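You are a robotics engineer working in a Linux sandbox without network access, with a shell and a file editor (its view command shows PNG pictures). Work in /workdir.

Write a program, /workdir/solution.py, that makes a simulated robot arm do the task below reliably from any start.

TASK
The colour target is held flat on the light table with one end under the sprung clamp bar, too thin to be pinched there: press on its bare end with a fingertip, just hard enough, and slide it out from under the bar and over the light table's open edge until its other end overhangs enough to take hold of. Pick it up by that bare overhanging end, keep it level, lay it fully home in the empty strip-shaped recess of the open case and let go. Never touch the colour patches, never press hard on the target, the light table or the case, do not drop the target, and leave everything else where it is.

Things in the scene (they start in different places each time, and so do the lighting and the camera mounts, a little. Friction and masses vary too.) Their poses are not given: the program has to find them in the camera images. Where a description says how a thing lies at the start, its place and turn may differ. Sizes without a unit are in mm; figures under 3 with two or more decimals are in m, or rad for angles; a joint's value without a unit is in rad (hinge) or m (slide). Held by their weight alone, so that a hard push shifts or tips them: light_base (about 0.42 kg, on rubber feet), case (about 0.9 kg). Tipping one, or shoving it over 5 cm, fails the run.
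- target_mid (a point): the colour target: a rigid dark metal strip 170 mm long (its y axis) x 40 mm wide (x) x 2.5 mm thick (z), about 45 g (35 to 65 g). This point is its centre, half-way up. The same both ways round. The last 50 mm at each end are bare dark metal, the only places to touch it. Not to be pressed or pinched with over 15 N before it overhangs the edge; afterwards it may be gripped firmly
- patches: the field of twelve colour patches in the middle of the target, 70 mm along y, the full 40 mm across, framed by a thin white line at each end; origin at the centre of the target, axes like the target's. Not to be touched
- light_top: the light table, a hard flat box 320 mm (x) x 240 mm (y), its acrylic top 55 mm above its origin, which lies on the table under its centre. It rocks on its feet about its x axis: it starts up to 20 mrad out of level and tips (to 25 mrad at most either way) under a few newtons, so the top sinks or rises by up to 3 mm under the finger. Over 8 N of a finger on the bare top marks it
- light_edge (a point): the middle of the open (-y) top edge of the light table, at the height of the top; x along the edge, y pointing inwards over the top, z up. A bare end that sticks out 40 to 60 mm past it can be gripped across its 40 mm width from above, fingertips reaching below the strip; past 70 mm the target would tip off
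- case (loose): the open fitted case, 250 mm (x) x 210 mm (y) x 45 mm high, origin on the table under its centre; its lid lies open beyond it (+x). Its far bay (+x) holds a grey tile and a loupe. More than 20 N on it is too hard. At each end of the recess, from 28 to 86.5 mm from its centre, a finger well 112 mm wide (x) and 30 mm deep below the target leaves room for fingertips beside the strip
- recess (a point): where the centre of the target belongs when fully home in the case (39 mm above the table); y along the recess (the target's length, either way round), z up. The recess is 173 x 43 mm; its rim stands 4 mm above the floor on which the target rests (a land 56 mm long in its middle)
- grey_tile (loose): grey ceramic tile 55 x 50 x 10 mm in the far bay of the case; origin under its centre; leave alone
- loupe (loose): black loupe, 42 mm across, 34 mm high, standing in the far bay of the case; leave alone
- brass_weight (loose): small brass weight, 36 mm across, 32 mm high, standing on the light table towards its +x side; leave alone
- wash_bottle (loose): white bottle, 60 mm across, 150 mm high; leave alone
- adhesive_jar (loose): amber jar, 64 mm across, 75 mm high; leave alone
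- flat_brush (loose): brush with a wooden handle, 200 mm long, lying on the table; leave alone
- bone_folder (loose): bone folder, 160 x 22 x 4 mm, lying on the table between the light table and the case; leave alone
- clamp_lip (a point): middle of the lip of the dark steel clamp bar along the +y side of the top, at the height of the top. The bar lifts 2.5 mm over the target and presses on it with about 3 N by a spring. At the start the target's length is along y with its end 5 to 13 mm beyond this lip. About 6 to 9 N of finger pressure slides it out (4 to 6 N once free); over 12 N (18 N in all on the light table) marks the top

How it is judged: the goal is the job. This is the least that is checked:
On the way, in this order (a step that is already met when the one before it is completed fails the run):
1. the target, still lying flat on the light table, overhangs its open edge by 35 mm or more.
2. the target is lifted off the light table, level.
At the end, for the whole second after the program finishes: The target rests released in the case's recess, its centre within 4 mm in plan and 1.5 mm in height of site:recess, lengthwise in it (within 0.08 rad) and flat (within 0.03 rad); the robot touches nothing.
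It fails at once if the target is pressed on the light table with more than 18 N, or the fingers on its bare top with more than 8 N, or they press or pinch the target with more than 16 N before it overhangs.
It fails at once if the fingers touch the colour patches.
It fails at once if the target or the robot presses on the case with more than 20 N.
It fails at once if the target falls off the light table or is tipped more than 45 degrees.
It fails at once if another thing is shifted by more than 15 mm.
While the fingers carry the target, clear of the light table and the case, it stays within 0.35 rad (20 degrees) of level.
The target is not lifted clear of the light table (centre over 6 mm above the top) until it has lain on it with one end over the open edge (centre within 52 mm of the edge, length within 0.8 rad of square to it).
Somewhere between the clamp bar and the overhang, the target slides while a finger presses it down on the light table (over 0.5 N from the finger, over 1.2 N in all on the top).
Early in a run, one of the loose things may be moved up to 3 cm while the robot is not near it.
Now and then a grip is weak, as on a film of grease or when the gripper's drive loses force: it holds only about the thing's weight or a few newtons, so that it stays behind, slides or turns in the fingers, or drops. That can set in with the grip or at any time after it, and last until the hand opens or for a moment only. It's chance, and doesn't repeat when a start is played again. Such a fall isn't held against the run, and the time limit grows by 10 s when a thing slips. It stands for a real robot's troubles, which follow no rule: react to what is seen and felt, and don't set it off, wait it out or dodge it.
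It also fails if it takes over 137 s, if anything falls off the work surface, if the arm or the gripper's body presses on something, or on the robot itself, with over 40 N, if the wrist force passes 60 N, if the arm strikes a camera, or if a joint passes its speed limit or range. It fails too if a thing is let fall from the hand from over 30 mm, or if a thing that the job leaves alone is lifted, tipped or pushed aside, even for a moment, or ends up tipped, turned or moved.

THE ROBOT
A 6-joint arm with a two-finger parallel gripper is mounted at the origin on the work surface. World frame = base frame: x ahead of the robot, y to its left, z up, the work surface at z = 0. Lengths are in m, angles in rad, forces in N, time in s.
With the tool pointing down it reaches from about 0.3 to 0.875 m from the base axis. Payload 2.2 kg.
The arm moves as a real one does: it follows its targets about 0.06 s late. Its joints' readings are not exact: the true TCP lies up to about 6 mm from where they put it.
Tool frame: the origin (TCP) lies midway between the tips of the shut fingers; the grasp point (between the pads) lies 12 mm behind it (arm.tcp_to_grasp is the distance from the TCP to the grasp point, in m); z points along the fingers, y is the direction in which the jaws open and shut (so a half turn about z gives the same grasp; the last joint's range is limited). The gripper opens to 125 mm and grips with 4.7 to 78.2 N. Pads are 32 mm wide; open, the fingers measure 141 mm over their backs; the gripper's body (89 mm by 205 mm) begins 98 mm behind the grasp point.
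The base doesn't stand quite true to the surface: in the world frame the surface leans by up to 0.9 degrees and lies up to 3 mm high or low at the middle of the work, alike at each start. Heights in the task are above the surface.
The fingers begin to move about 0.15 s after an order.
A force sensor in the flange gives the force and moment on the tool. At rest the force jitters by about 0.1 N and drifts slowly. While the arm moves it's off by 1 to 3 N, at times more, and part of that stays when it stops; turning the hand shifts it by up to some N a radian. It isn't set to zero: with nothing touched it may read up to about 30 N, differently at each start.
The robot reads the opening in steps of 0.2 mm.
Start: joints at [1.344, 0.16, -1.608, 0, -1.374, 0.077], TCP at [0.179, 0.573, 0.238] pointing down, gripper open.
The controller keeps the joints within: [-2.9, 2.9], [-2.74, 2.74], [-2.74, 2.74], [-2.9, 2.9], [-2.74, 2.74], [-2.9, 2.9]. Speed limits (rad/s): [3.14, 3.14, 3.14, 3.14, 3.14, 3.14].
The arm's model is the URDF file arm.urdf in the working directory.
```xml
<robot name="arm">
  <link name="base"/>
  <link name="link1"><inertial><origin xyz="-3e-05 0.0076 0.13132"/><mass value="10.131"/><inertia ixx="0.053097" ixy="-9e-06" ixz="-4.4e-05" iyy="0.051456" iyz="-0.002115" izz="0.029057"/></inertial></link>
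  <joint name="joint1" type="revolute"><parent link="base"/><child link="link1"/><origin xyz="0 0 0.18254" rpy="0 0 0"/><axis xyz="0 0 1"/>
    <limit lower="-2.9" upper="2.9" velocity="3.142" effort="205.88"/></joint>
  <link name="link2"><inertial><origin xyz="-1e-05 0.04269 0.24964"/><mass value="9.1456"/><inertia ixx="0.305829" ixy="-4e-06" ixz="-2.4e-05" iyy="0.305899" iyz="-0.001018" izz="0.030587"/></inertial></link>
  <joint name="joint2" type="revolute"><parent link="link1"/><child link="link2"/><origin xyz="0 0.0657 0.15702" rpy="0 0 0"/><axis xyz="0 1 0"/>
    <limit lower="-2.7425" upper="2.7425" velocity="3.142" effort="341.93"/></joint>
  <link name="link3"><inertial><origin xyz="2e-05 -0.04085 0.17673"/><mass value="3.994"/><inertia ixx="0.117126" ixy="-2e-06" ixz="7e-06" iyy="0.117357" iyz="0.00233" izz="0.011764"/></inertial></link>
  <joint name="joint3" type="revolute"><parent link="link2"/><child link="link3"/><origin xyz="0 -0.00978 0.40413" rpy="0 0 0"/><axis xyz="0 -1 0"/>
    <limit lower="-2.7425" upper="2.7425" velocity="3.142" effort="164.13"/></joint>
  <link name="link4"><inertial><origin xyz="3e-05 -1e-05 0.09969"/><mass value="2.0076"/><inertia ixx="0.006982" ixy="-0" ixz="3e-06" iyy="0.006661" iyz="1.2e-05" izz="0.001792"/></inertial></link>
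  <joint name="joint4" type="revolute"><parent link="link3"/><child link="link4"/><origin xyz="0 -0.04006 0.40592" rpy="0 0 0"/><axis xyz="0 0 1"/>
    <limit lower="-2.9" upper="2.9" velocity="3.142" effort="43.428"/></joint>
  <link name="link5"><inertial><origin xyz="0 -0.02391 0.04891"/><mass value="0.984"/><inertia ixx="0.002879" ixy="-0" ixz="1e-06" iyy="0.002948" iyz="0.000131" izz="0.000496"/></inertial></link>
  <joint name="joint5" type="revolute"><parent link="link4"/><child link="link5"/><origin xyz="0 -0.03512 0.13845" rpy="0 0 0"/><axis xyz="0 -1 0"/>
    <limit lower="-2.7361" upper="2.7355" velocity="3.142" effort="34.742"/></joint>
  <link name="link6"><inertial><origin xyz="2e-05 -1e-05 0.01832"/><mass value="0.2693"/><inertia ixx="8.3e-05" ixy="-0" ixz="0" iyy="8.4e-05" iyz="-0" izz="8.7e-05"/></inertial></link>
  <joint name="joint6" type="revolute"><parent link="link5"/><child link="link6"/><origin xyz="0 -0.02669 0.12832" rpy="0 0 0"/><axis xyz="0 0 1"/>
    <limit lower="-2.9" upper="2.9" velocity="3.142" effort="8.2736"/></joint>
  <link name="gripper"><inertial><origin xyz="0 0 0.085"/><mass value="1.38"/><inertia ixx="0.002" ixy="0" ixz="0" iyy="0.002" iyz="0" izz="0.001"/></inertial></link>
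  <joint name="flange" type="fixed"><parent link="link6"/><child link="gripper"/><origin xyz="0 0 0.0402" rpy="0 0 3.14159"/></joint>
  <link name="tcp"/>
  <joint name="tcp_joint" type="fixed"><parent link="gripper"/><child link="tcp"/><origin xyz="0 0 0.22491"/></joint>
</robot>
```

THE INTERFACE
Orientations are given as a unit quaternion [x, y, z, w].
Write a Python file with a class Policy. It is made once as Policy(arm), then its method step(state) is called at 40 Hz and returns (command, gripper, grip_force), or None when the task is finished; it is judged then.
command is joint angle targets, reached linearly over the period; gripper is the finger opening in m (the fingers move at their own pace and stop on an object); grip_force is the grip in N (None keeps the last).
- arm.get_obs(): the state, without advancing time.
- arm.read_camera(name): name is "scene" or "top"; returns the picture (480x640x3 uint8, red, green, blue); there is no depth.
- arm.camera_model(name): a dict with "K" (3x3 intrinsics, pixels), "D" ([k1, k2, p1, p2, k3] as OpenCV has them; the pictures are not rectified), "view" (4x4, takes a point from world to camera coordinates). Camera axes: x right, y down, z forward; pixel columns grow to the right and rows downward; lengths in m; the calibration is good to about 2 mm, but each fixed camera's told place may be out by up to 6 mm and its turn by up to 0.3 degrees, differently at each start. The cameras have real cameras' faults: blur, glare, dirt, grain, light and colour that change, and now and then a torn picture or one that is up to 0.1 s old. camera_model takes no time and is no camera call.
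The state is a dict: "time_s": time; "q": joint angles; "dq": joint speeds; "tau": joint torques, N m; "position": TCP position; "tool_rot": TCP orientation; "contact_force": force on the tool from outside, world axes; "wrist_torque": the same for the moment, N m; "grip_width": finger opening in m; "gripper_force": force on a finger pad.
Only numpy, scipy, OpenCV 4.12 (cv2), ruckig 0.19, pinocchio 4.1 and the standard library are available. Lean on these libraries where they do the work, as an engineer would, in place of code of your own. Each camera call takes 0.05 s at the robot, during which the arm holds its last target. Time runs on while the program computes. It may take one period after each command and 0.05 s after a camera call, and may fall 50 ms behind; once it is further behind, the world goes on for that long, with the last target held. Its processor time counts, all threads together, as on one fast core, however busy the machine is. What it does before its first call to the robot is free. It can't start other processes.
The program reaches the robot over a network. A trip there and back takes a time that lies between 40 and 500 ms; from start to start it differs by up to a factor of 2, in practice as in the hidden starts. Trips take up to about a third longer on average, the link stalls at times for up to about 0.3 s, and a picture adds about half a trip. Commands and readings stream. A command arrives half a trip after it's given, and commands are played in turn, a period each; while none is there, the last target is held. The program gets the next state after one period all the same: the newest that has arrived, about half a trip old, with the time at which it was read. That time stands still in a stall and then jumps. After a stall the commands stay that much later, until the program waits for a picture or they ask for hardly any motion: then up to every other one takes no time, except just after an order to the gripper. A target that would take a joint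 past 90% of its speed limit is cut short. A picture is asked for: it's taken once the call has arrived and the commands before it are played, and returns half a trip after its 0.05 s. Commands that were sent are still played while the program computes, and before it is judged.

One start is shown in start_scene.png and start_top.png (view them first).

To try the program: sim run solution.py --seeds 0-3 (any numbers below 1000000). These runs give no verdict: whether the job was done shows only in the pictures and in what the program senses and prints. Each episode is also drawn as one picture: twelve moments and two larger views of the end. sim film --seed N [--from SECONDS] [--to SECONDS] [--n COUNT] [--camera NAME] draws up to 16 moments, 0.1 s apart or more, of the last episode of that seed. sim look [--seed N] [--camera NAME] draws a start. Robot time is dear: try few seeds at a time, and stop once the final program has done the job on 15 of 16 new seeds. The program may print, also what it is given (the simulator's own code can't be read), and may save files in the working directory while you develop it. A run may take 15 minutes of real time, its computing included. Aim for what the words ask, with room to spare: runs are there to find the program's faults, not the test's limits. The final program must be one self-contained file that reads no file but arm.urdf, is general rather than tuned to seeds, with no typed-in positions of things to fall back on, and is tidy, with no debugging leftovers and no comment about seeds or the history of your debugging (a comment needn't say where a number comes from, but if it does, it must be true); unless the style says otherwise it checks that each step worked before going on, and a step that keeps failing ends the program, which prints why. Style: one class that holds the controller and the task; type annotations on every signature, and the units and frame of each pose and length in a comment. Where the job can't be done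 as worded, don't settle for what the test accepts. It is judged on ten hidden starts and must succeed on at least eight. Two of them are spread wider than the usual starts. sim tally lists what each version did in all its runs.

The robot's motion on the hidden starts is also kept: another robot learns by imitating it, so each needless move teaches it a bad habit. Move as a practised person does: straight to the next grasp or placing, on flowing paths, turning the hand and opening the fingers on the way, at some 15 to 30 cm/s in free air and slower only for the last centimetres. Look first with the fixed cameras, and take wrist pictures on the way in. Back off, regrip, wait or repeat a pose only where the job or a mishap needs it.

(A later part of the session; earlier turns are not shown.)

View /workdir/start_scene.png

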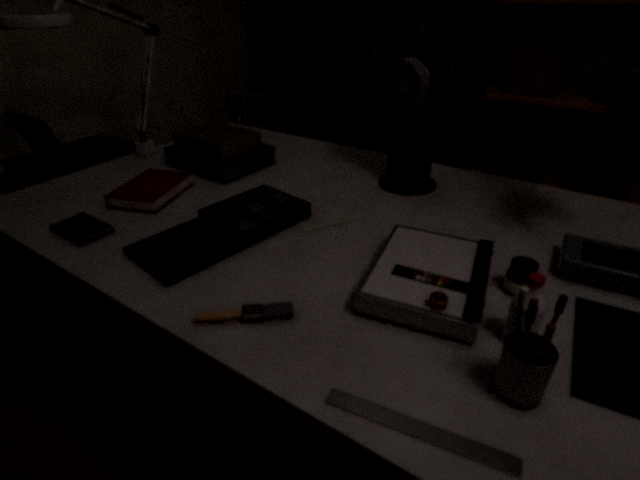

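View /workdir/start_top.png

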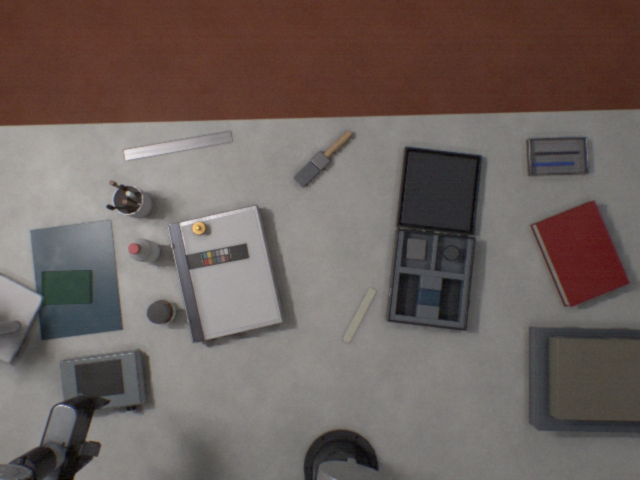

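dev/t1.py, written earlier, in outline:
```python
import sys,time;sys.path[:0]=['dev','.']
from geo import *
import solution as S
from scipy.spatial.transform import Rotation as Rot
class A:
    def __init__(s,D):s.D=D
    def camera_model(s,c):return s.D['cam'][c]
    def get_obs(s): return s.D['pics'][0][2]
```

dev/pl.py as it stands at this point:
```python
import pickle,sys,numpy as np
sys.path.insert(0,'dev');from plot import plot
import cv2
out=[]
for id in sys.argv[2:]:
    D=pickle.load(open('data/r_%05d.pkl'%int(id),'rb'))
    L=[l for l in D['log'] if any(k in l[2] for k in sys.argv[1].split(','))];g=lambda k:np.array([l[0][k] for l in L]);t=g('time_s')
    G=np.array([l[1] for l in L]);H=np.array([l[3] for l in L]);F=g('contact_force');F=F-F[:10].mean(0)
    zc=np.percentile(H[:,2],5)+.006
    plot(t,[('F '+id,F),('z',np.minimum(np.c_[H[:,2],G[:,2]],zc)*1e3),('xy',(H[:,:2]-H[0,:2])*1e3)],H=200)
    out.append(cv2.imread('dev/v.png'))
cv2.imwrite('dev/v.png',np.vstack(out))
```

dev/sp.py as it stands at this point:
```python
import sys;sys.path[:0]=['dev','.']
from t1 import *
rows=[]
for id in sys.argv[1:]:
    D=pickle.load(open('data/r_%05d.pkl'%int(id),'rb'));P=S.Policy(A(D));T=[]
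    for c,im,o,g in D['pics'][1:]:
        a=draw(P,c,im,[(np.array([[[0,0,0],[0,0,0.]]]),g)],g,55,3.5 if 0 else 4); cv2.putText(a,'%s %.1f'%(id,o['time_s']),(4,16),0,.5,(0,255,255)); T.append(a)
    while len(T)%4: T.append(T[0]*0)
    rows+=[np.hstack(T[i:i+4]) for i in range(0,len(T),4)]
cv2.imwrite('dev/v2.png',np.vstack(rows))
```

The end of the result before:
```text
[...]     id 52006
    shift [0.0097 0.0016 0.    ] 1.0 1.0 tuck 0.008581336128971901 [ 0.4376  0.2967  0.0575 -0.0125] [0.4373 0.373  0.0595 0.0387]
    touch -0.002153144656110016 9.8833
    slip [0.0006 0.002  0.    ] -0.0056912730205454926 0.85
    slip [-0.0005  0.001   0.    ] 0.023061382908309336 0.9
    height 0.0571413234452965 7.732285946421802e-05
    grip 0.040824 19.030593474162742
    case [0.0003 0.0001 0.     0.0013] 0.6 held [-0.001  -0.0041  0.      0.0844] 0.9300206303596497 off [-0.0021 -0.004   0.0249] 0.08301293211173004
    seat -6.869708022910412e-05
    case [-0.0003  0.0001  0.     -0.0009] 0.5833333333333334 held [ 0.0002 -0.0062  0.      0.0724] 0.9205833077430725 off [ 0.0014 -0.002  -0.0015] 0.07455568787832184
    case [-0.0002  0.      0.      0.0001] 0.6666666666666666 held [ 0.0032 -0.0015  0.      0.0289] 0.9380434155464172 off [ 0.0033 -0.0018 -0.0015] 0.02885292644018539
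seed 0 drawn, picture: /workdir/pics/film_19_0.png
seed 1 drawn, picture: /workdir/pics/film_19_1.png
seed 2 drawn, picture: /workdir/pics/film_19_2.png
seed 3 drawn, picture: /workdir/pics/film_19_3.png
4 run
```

```bash
cd /workdir; cat > dev/sp.py <<'E'
import sys;sys.path[:0]=['dev','.']
from t1 import *
rows=[];n=int(sys.argv[1])
for id in sys.argv[2:]:
    D=pickle.load(open('data/r_%05d.pkl'%int(id),'rb'));P=S.Policy(A(D));T=[]
    for c,im,o,g in D['pics'][-n:]:
        a=draw(P,c,im,[(np.array([[[0,0,0],[0,0,0.]]]),g)],g+[0,.04,0,0],48,4); cv2.putText(a,'%s %.1f'%(id,o['time_s']),(4,16),0,.5,(0,255,255)); T.append(a)
    while len(T)%5: T.append(T[0]*0)
    rows+=[np.hstack(T[i:i+5]) for i in range(0,len(T),5)]
cv2.imwrite('dev/v2.png',np.vstack(rows))
E
python3 dev/sp.py 5 45877 69953 33116 52006; python3 dev/pl.py grip,carry,seat 45877 69953 33116
```

View /workdir/dev/v2.png

View /workdir/dev/v.png

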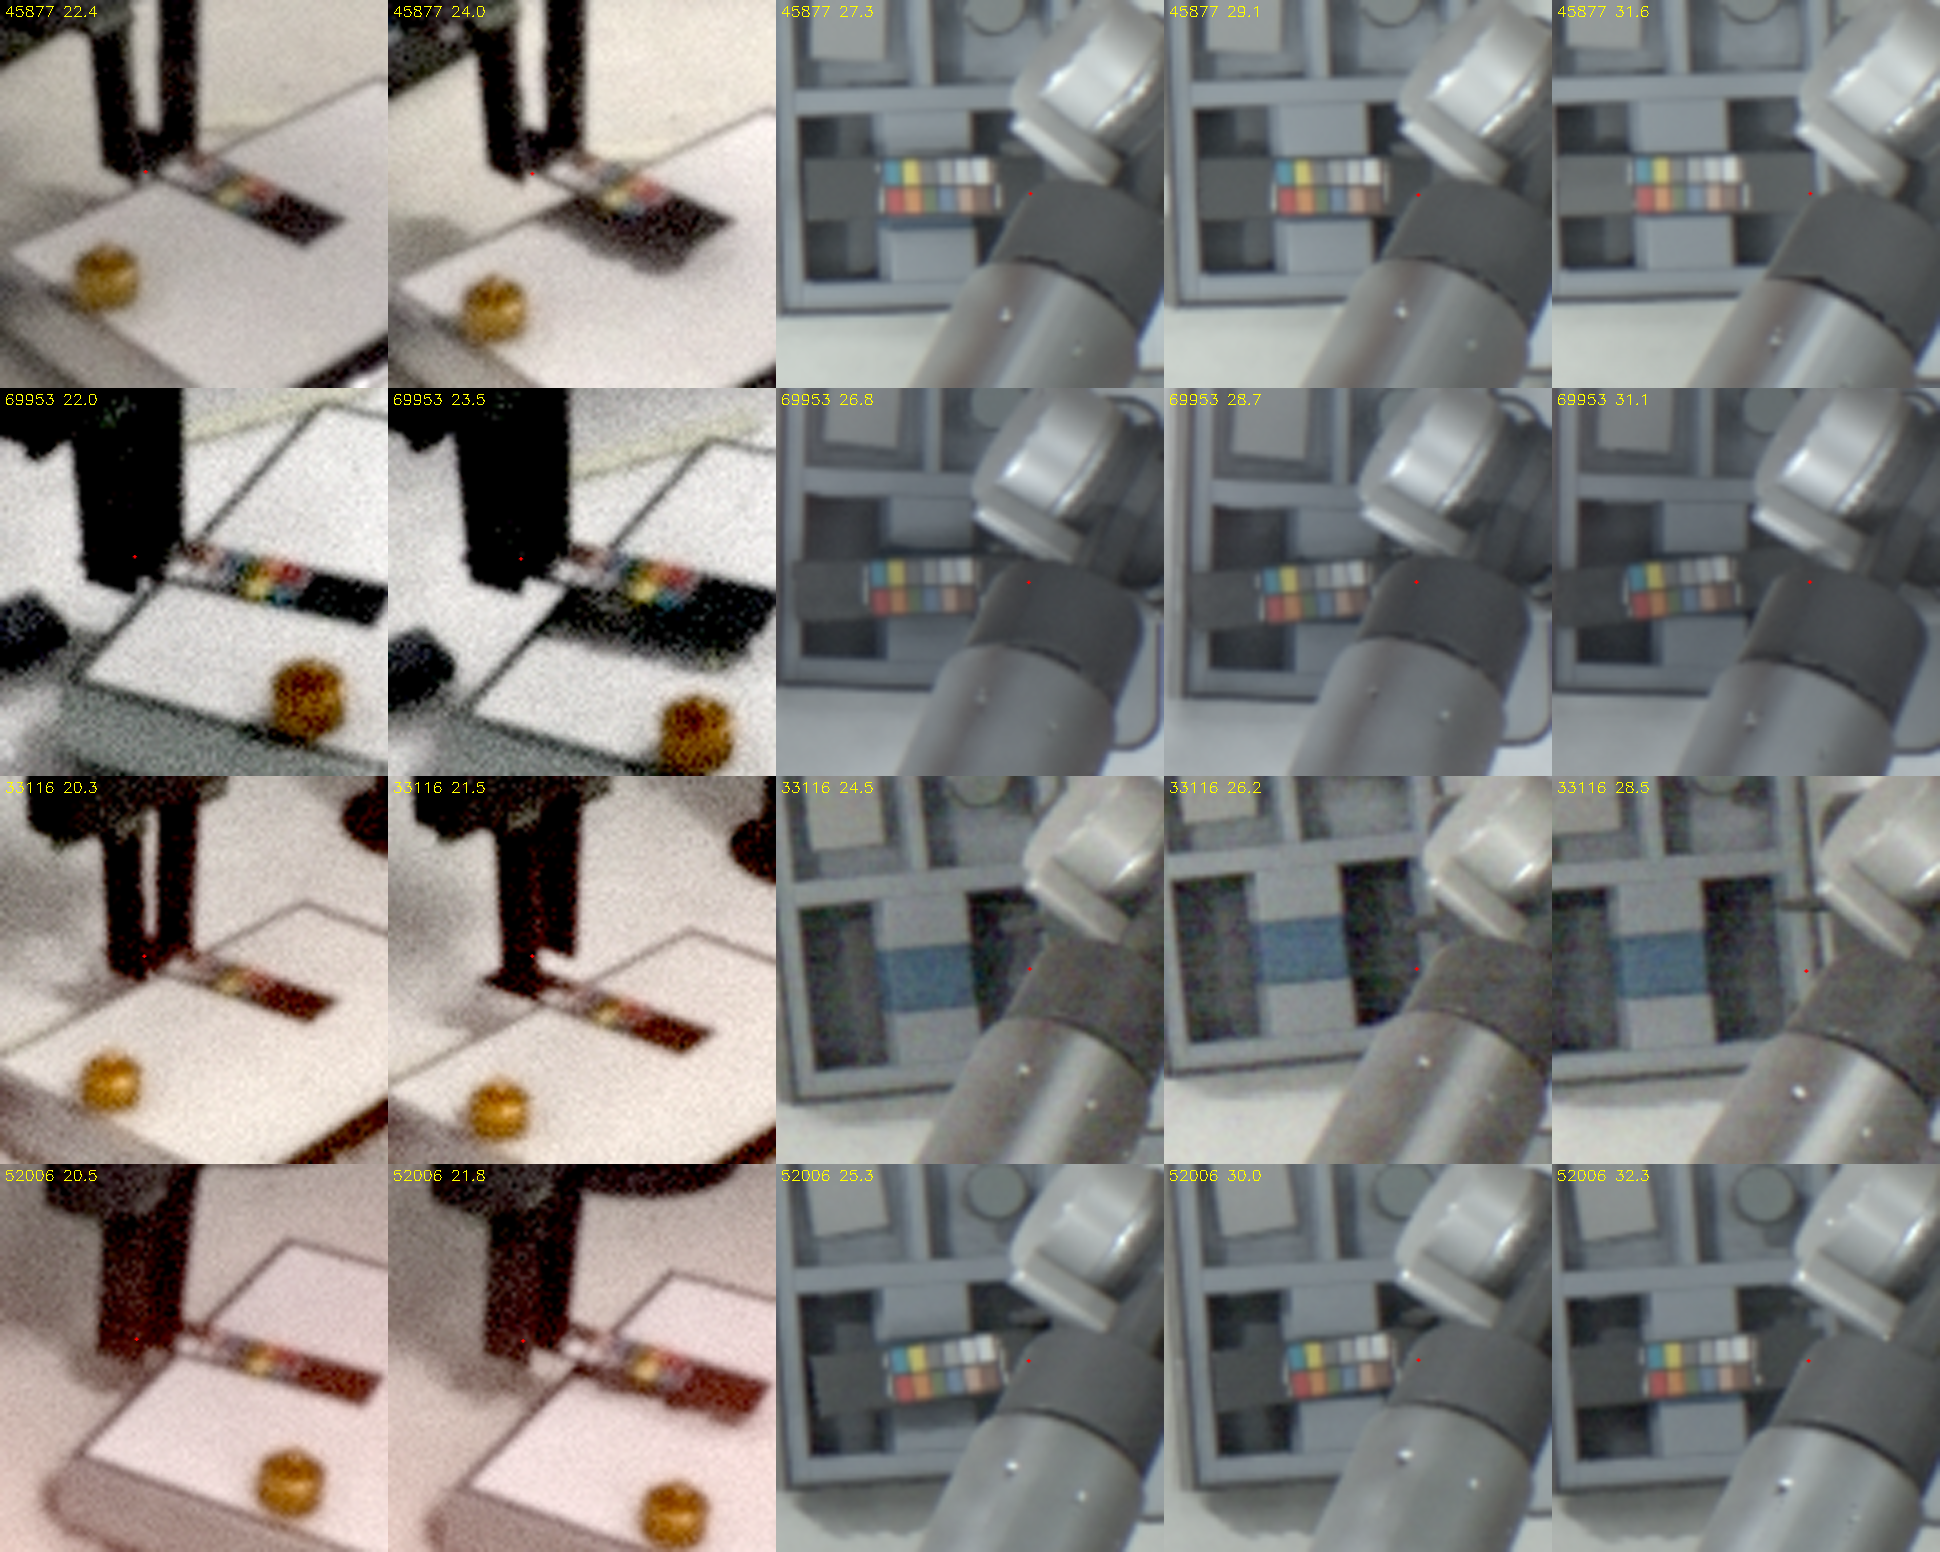

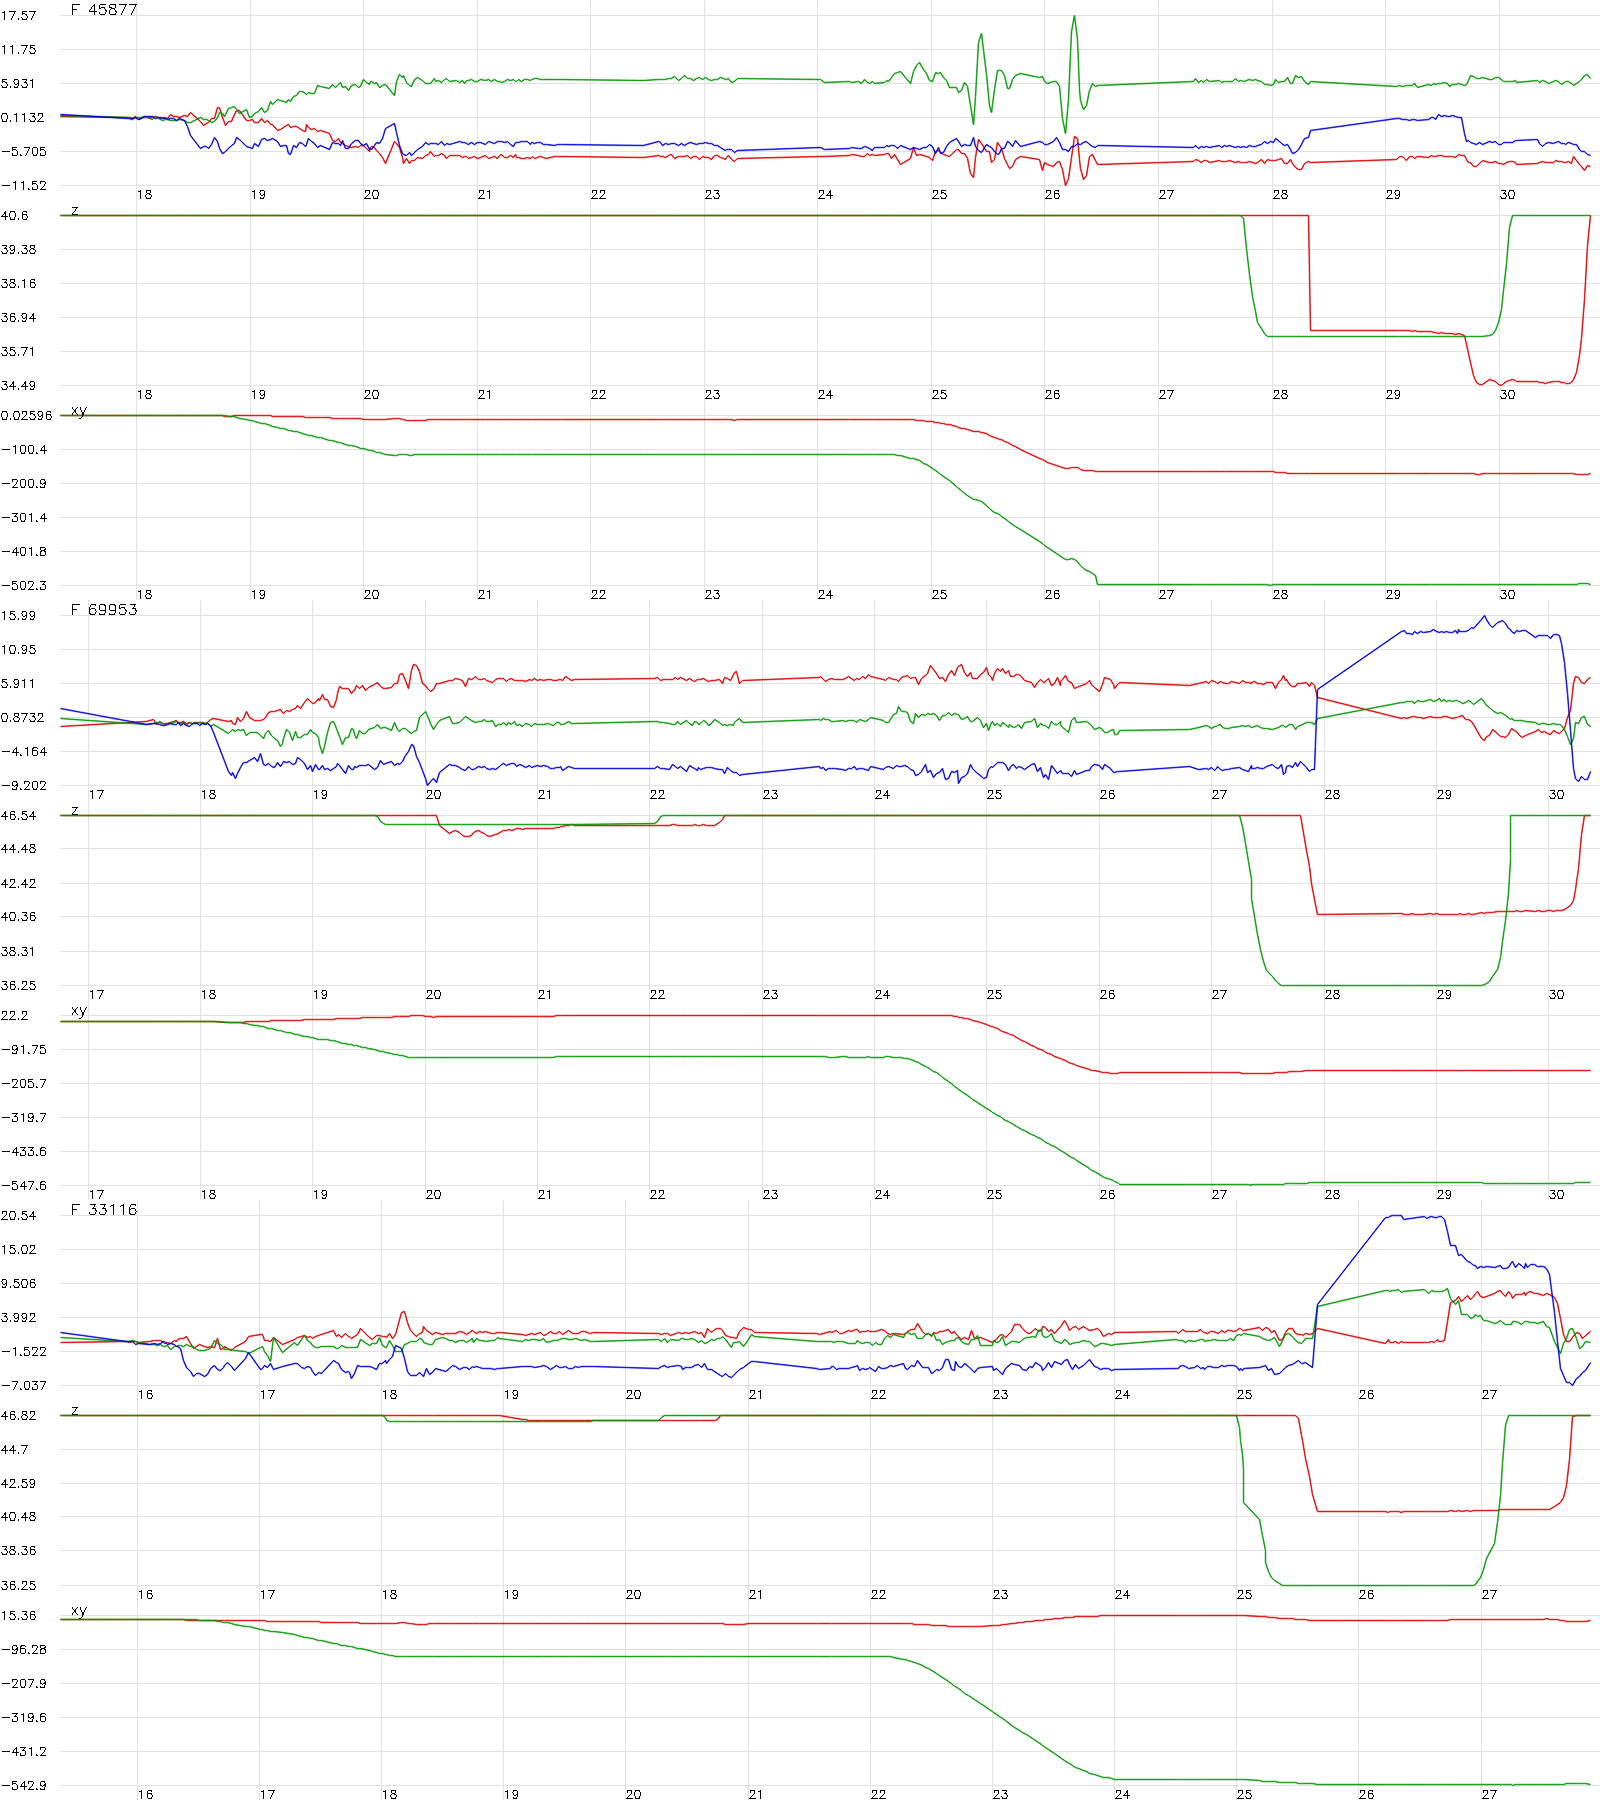

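```bash
cd /workdir; cat > dev/t3.py <<'E'
import sys;sys.path[:0]=['dev','.']
from t1 import *
for id in sys.argv[1:]:
    D=pickle.load(open('data/r_%05d.pkl'%int(id),'rb'));P=S.Policy(A(D))
    t,l,_=P.find_target(P.to_grey(D['pics'][0][1]));piv=np.r_[P.place(l,[0,-.0865,0])[:2],.055,l[3]]
    sc=[p for p in D['pics'] if p[0]=='scene'];g0=P.to_grey(sc[0][1]);print(id)
    for c,im,o,gl in sc[1:]:
        g=P.to_grey(im);out=[]
        for pt in([.16,.1,0],[.16,-.12,0]):
            X=P.place(piv,pt);u=P.project('scene',X);a=cv2.getRectSubPix(g0,(33,25),tuple(u));b=cv2.getRectSubPix(g,(33,25),tuple(u))
            try: W=cv2.findTransformECC(a,b,np.eye(2,3,dtype=np.float32),cv2.MOTION_TRANSLATION,(3,50,1e-5),None,1)[1][:,2]
            except: W=np.full(2,np.nan)
            dz=(P.project('scene',X+[0,0,.001])-u);out.append(W@dz/(dz@dz))
        print('  t %.1f dz bar %.2f edge %.2f tilt change %.1f'%(o['time_s'],out[0],out[1],(out[0]-out[1])/.22))
    L=[x for x in D['log'] if x[2].startswith('press') or x[2].startswith('slide')];F=np.array([x[0]['contact_force'][2] for x in L]);F-=np.median(F[10:40]);z=np.array([x[3][2] for x in L])*1e3
    i=np.argmax(F>5);print('  F(z)',[(round(float(zz-z[i]),1),round(float(F[:i][np.abs(z[:i]-zz)<.25].mean()),1)) for zz in z[i]+np.arange(.25,5,.5) if (np.abs(z[:i]-zz)<.25).any()])
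    L=[x for x in D['log'] if x[2][:4] in('grip','carr')];print('  gf',[(round(x[0]['time_s'],1),round(x[0]['grip_width']*1e3,1),round(x[0]['gripper_force'],1)) for x in L[105:260:6]])
E
python3 dev/t3.py 45877 69953 33116 52006; python3 dev/pl.py press,slide 45877 69953 33116 52006;  python3 -c "
import cv2;a=cv2.imread('dev/v.png');import numpy as np;cv2.imwrite('dev/v.png',np.vstack([a[i*600:i*600+400] for i in range(4)]))"
```

View /workdir/dev/v.png

```text
45877
  t 13.6 dz bar -5.12 edge 0.89 tilt change -27.3
  t 17.9 dz bar 0.00 edge 0.72 tilt change -3.3
  t 22.4 dz bar 0.15 edge -7.89 tilt change 36.5
  t 24.0 dz bar 0.13 edge -7.59 tilt change 35.1
  F(z) [(0.2, 2.2), (0.8, 3.1), (1.2, 2.7), (1.8, 3.1), (2.2, 2.7), (2.8, 1.2), (3.2, 0.2), (3.8, 0.0), (4.2, 0.2), (4.8, 0.0)]
  gf [(20.6, 66.1, 0.0), (20.7, 66.1, 0.0), (20.9, 62.4, 0.0), (21.0, 57.0, 0.0), (21.2, 50.1, 0.0), (21.3, 44.5, 0.0), (21.4, 40.0, 19.6), (21.6, 40.0, 19.6), (22.5, 40.0, 19.6), (22.7, 40.0, 19.6), (22.9, 40.0, 19.6), (23.0, 40.0, 19.6), (23.2, 40.0, 19.6), (23.3, 40.0, 19.6), (24.1, 40.0, 19.6), (24.4, 40.0, 19.6), (24.5, 40.0, 19.6), (24.6, 40.0, 19.6), (24.7, 40.0, 19.6), (25.0, 40.0, 19.6), (25.1, 40.0, 19.6), (25.2, 40.0, 19.6), (25.4, 40.0, 19.6), (25.6, 40.0, 19.6), (25.7, 40.0, 19.6), (25.8, 40.0, 19.6)]
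69953
  t 13.1 dz bar -0.27 edge 3.43 tilt change -16.8
  t 17.5 dz bar 0.98 edge 0.94 tilt change 0.2
  t 22.0 dz bar 0.94 edge -4.17 tilt change 23.2
  t 23.5 dz bar 0.76 edge -4.03 tilt change 21.8
  F(z) [(0.2, 2.4), (0.8, 1.3), (1.2, 0.8), (1.8, 0.4), (2.2, 0.3), (2.8, 0.3), (3.2, 0.5), (3.8, 0.3), (4.2, 0.2), (4.8, 0.4)]
  gf [(20.1, 66.1, 0.0), (20.3, 66.1, 0.0), (20.4, 64.4, 0.0), (20.6, 58.8, 0.0), (20.7, 53.1, 0.0), (20.9, 48.0, 0.0), (21.0, 43.0, 0.0), (21.2, 40.8, 19.1), (21.3, 40.8, 19.1), (22.2, 40.8, 19.1), (22.4, 40.8, 19.1), (22.5, 40.8, 19.1), (22.7, 40.8, 19.1), (22.8, 40.8, 19.1), (23.5, 40.8, 19.1), (23.7, 40.8, 19.1), (23.8, 40.8, 19.1), (24.1, 40.8, 19.1), (24.2, 40.8, 19.1), (24.4, 40.8, 19.1), (24.6, 40.8, 19.1), (24.7, 40.8, 19.1), (24.9, 40.8, 19.1), (25.0, 40.8, 19.1), (25.1, 40.8, 19.1), (25.2, 40.8, 19.1)]
33116
  t 11.7 dz bar -3.73 edge 0.80 tilt change -20.6
  t 15.9 dz bar -0.02 edge -0.04 tilt change 0.1
  t 20.3 dz bar -0.03 edge -0.08 tilt change 0.2
  t 21.5 dz bar 0.08 edge 0.07 tilt change 0.0
  F(z) [(0.2, 2.4), (0.8, 2.4), (1.2, 1.9), (1.8, 1.3), (2.2, 0.7), (2.8, -0.1), (3.2, -0.2), (3.8, -0.1), (4.2, -0.1), (4.8, 0.2)]
  gf [(18.5, 66.1, 0.0), (18.7, 65.0, 0.0), (18.8, 61.3, 0.0), (19.0, 54.6, 0.0), (19.0, 54.6, 0.0), (19.2, 43.4, 0.0), (19.4, 40.2, 19.4), (19.6, 40.2, 19.4), (19.7, 40.2, 19.4), (20.4, 40.2, 19.4), (20.6, 40.2, 19.4), (20.7, 39.5, 20.0), (20.9, 39.5, 20.0), (21.0, 31.1, 0.0), (21.7, 30.0, 0.0), (21.9, 30.0, 0.0), (22.0, 30.0, 0.0), (22.1, 30.0, 0.0), (22.3, 30.0, 0.0), (22.5, 30.0, 0.0), (22.6, 30.0, 0.0), (22.7, 30.0, 0.0), (22.9, 30.0, 0.0), (23.0, 30.0, 0.0), (23.2, 30.0, 0.0), (23.4, 30.0, 0.0)]
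52006
  t 11.8 dz bar -0.70 edge 0.44 tilt change -5.2
  t 16.1 dz bar 0.89 edge -1.39 tilt change 10.4
  t 20.5 dz bar 1.30 edge -1.01 tilt change 10.5
  t 21.8 dz bar 1.26 edge -1.00 tilt change 10.3
  F(z) [(0.2, 2.6), (0.8, 0.4), (1.2, -0.0), (1.8, -0.1), (2.2, -0.0), (2.8, 0.1), (3.2, 0.2), (3.8, 0.2), (4.2, 0.2), (4.8, 0.4)]
  gf [(18.7, 66.1, 0.0), (18.9, 65.9, 0.0), (19.1, 60.0, 0.0), (19.2, 53.8, 0.0), (19.4, 48.4, 0.0), (19.5, 42.1, 3.2), (19.7, 40.8, 19.0), (19.8, 40.8, 19.0), (20.0, 40.8, 19.0), (20.6, 40.8, 19.0), (20.8, 40.8, 19.0), (20.9, 40.8, 19.0), (21.0, 40.8, 19.0), (21.3, 40.8, 19.0), (21.9, 40.8, 19.0), (22.1, 40.8, 19.0), (22.2, 40.8, 19.0), (22.4, 40.8, 19.0), (22.5, 40.8, 19.0), (22.7, 40.8, 19.0), (22.8, 40.8, 19.0), (23.0, 40.8, 19.0), (23.1, 40.8, 19.0), (23.3, 40.8, 19.0), (23.4, 40.8, 19.0), (23.6, 40.8, 19.0)]
```

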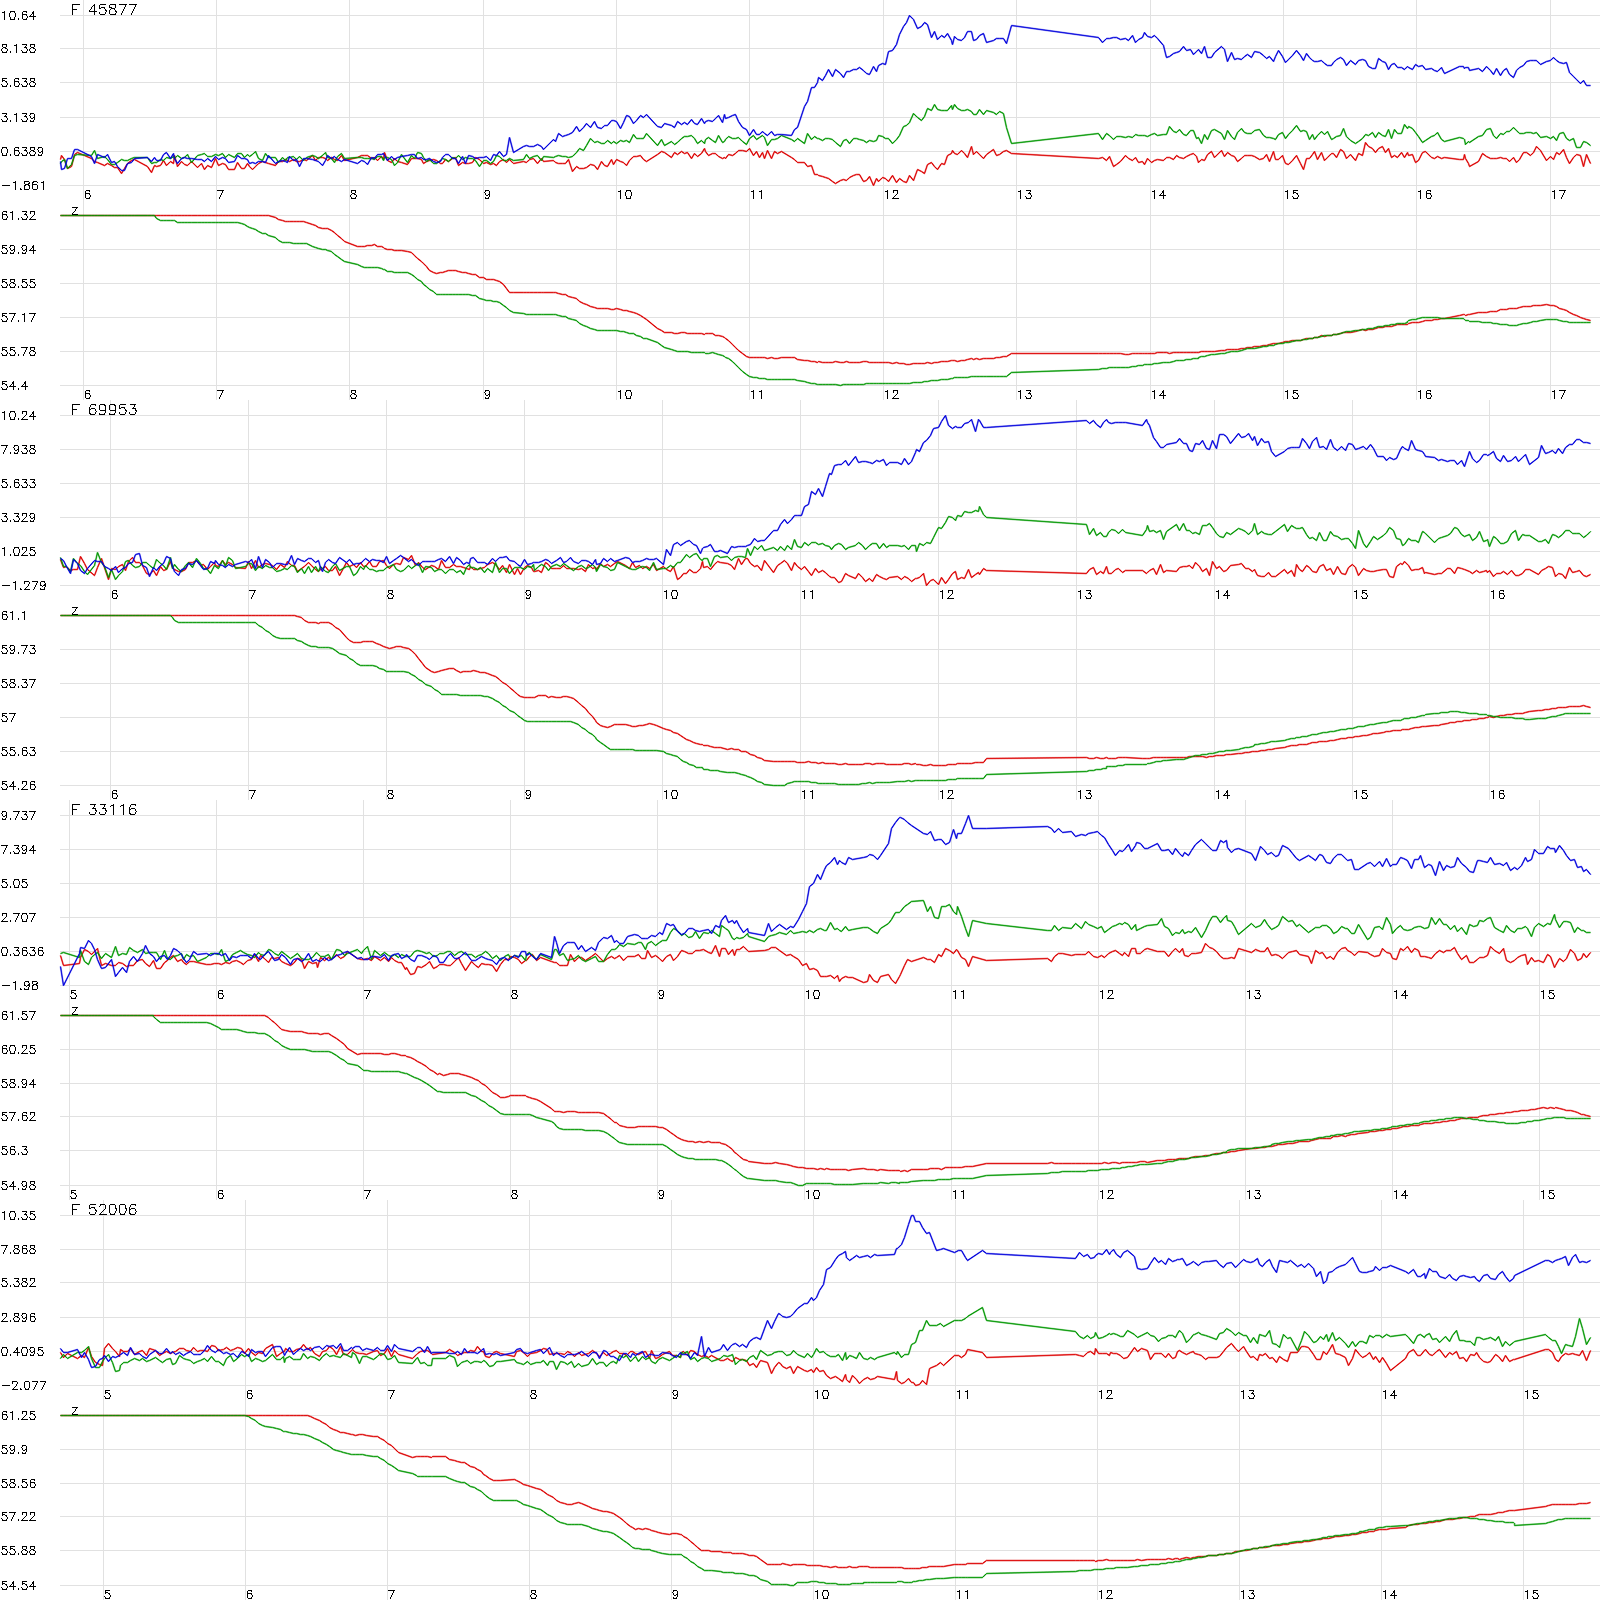

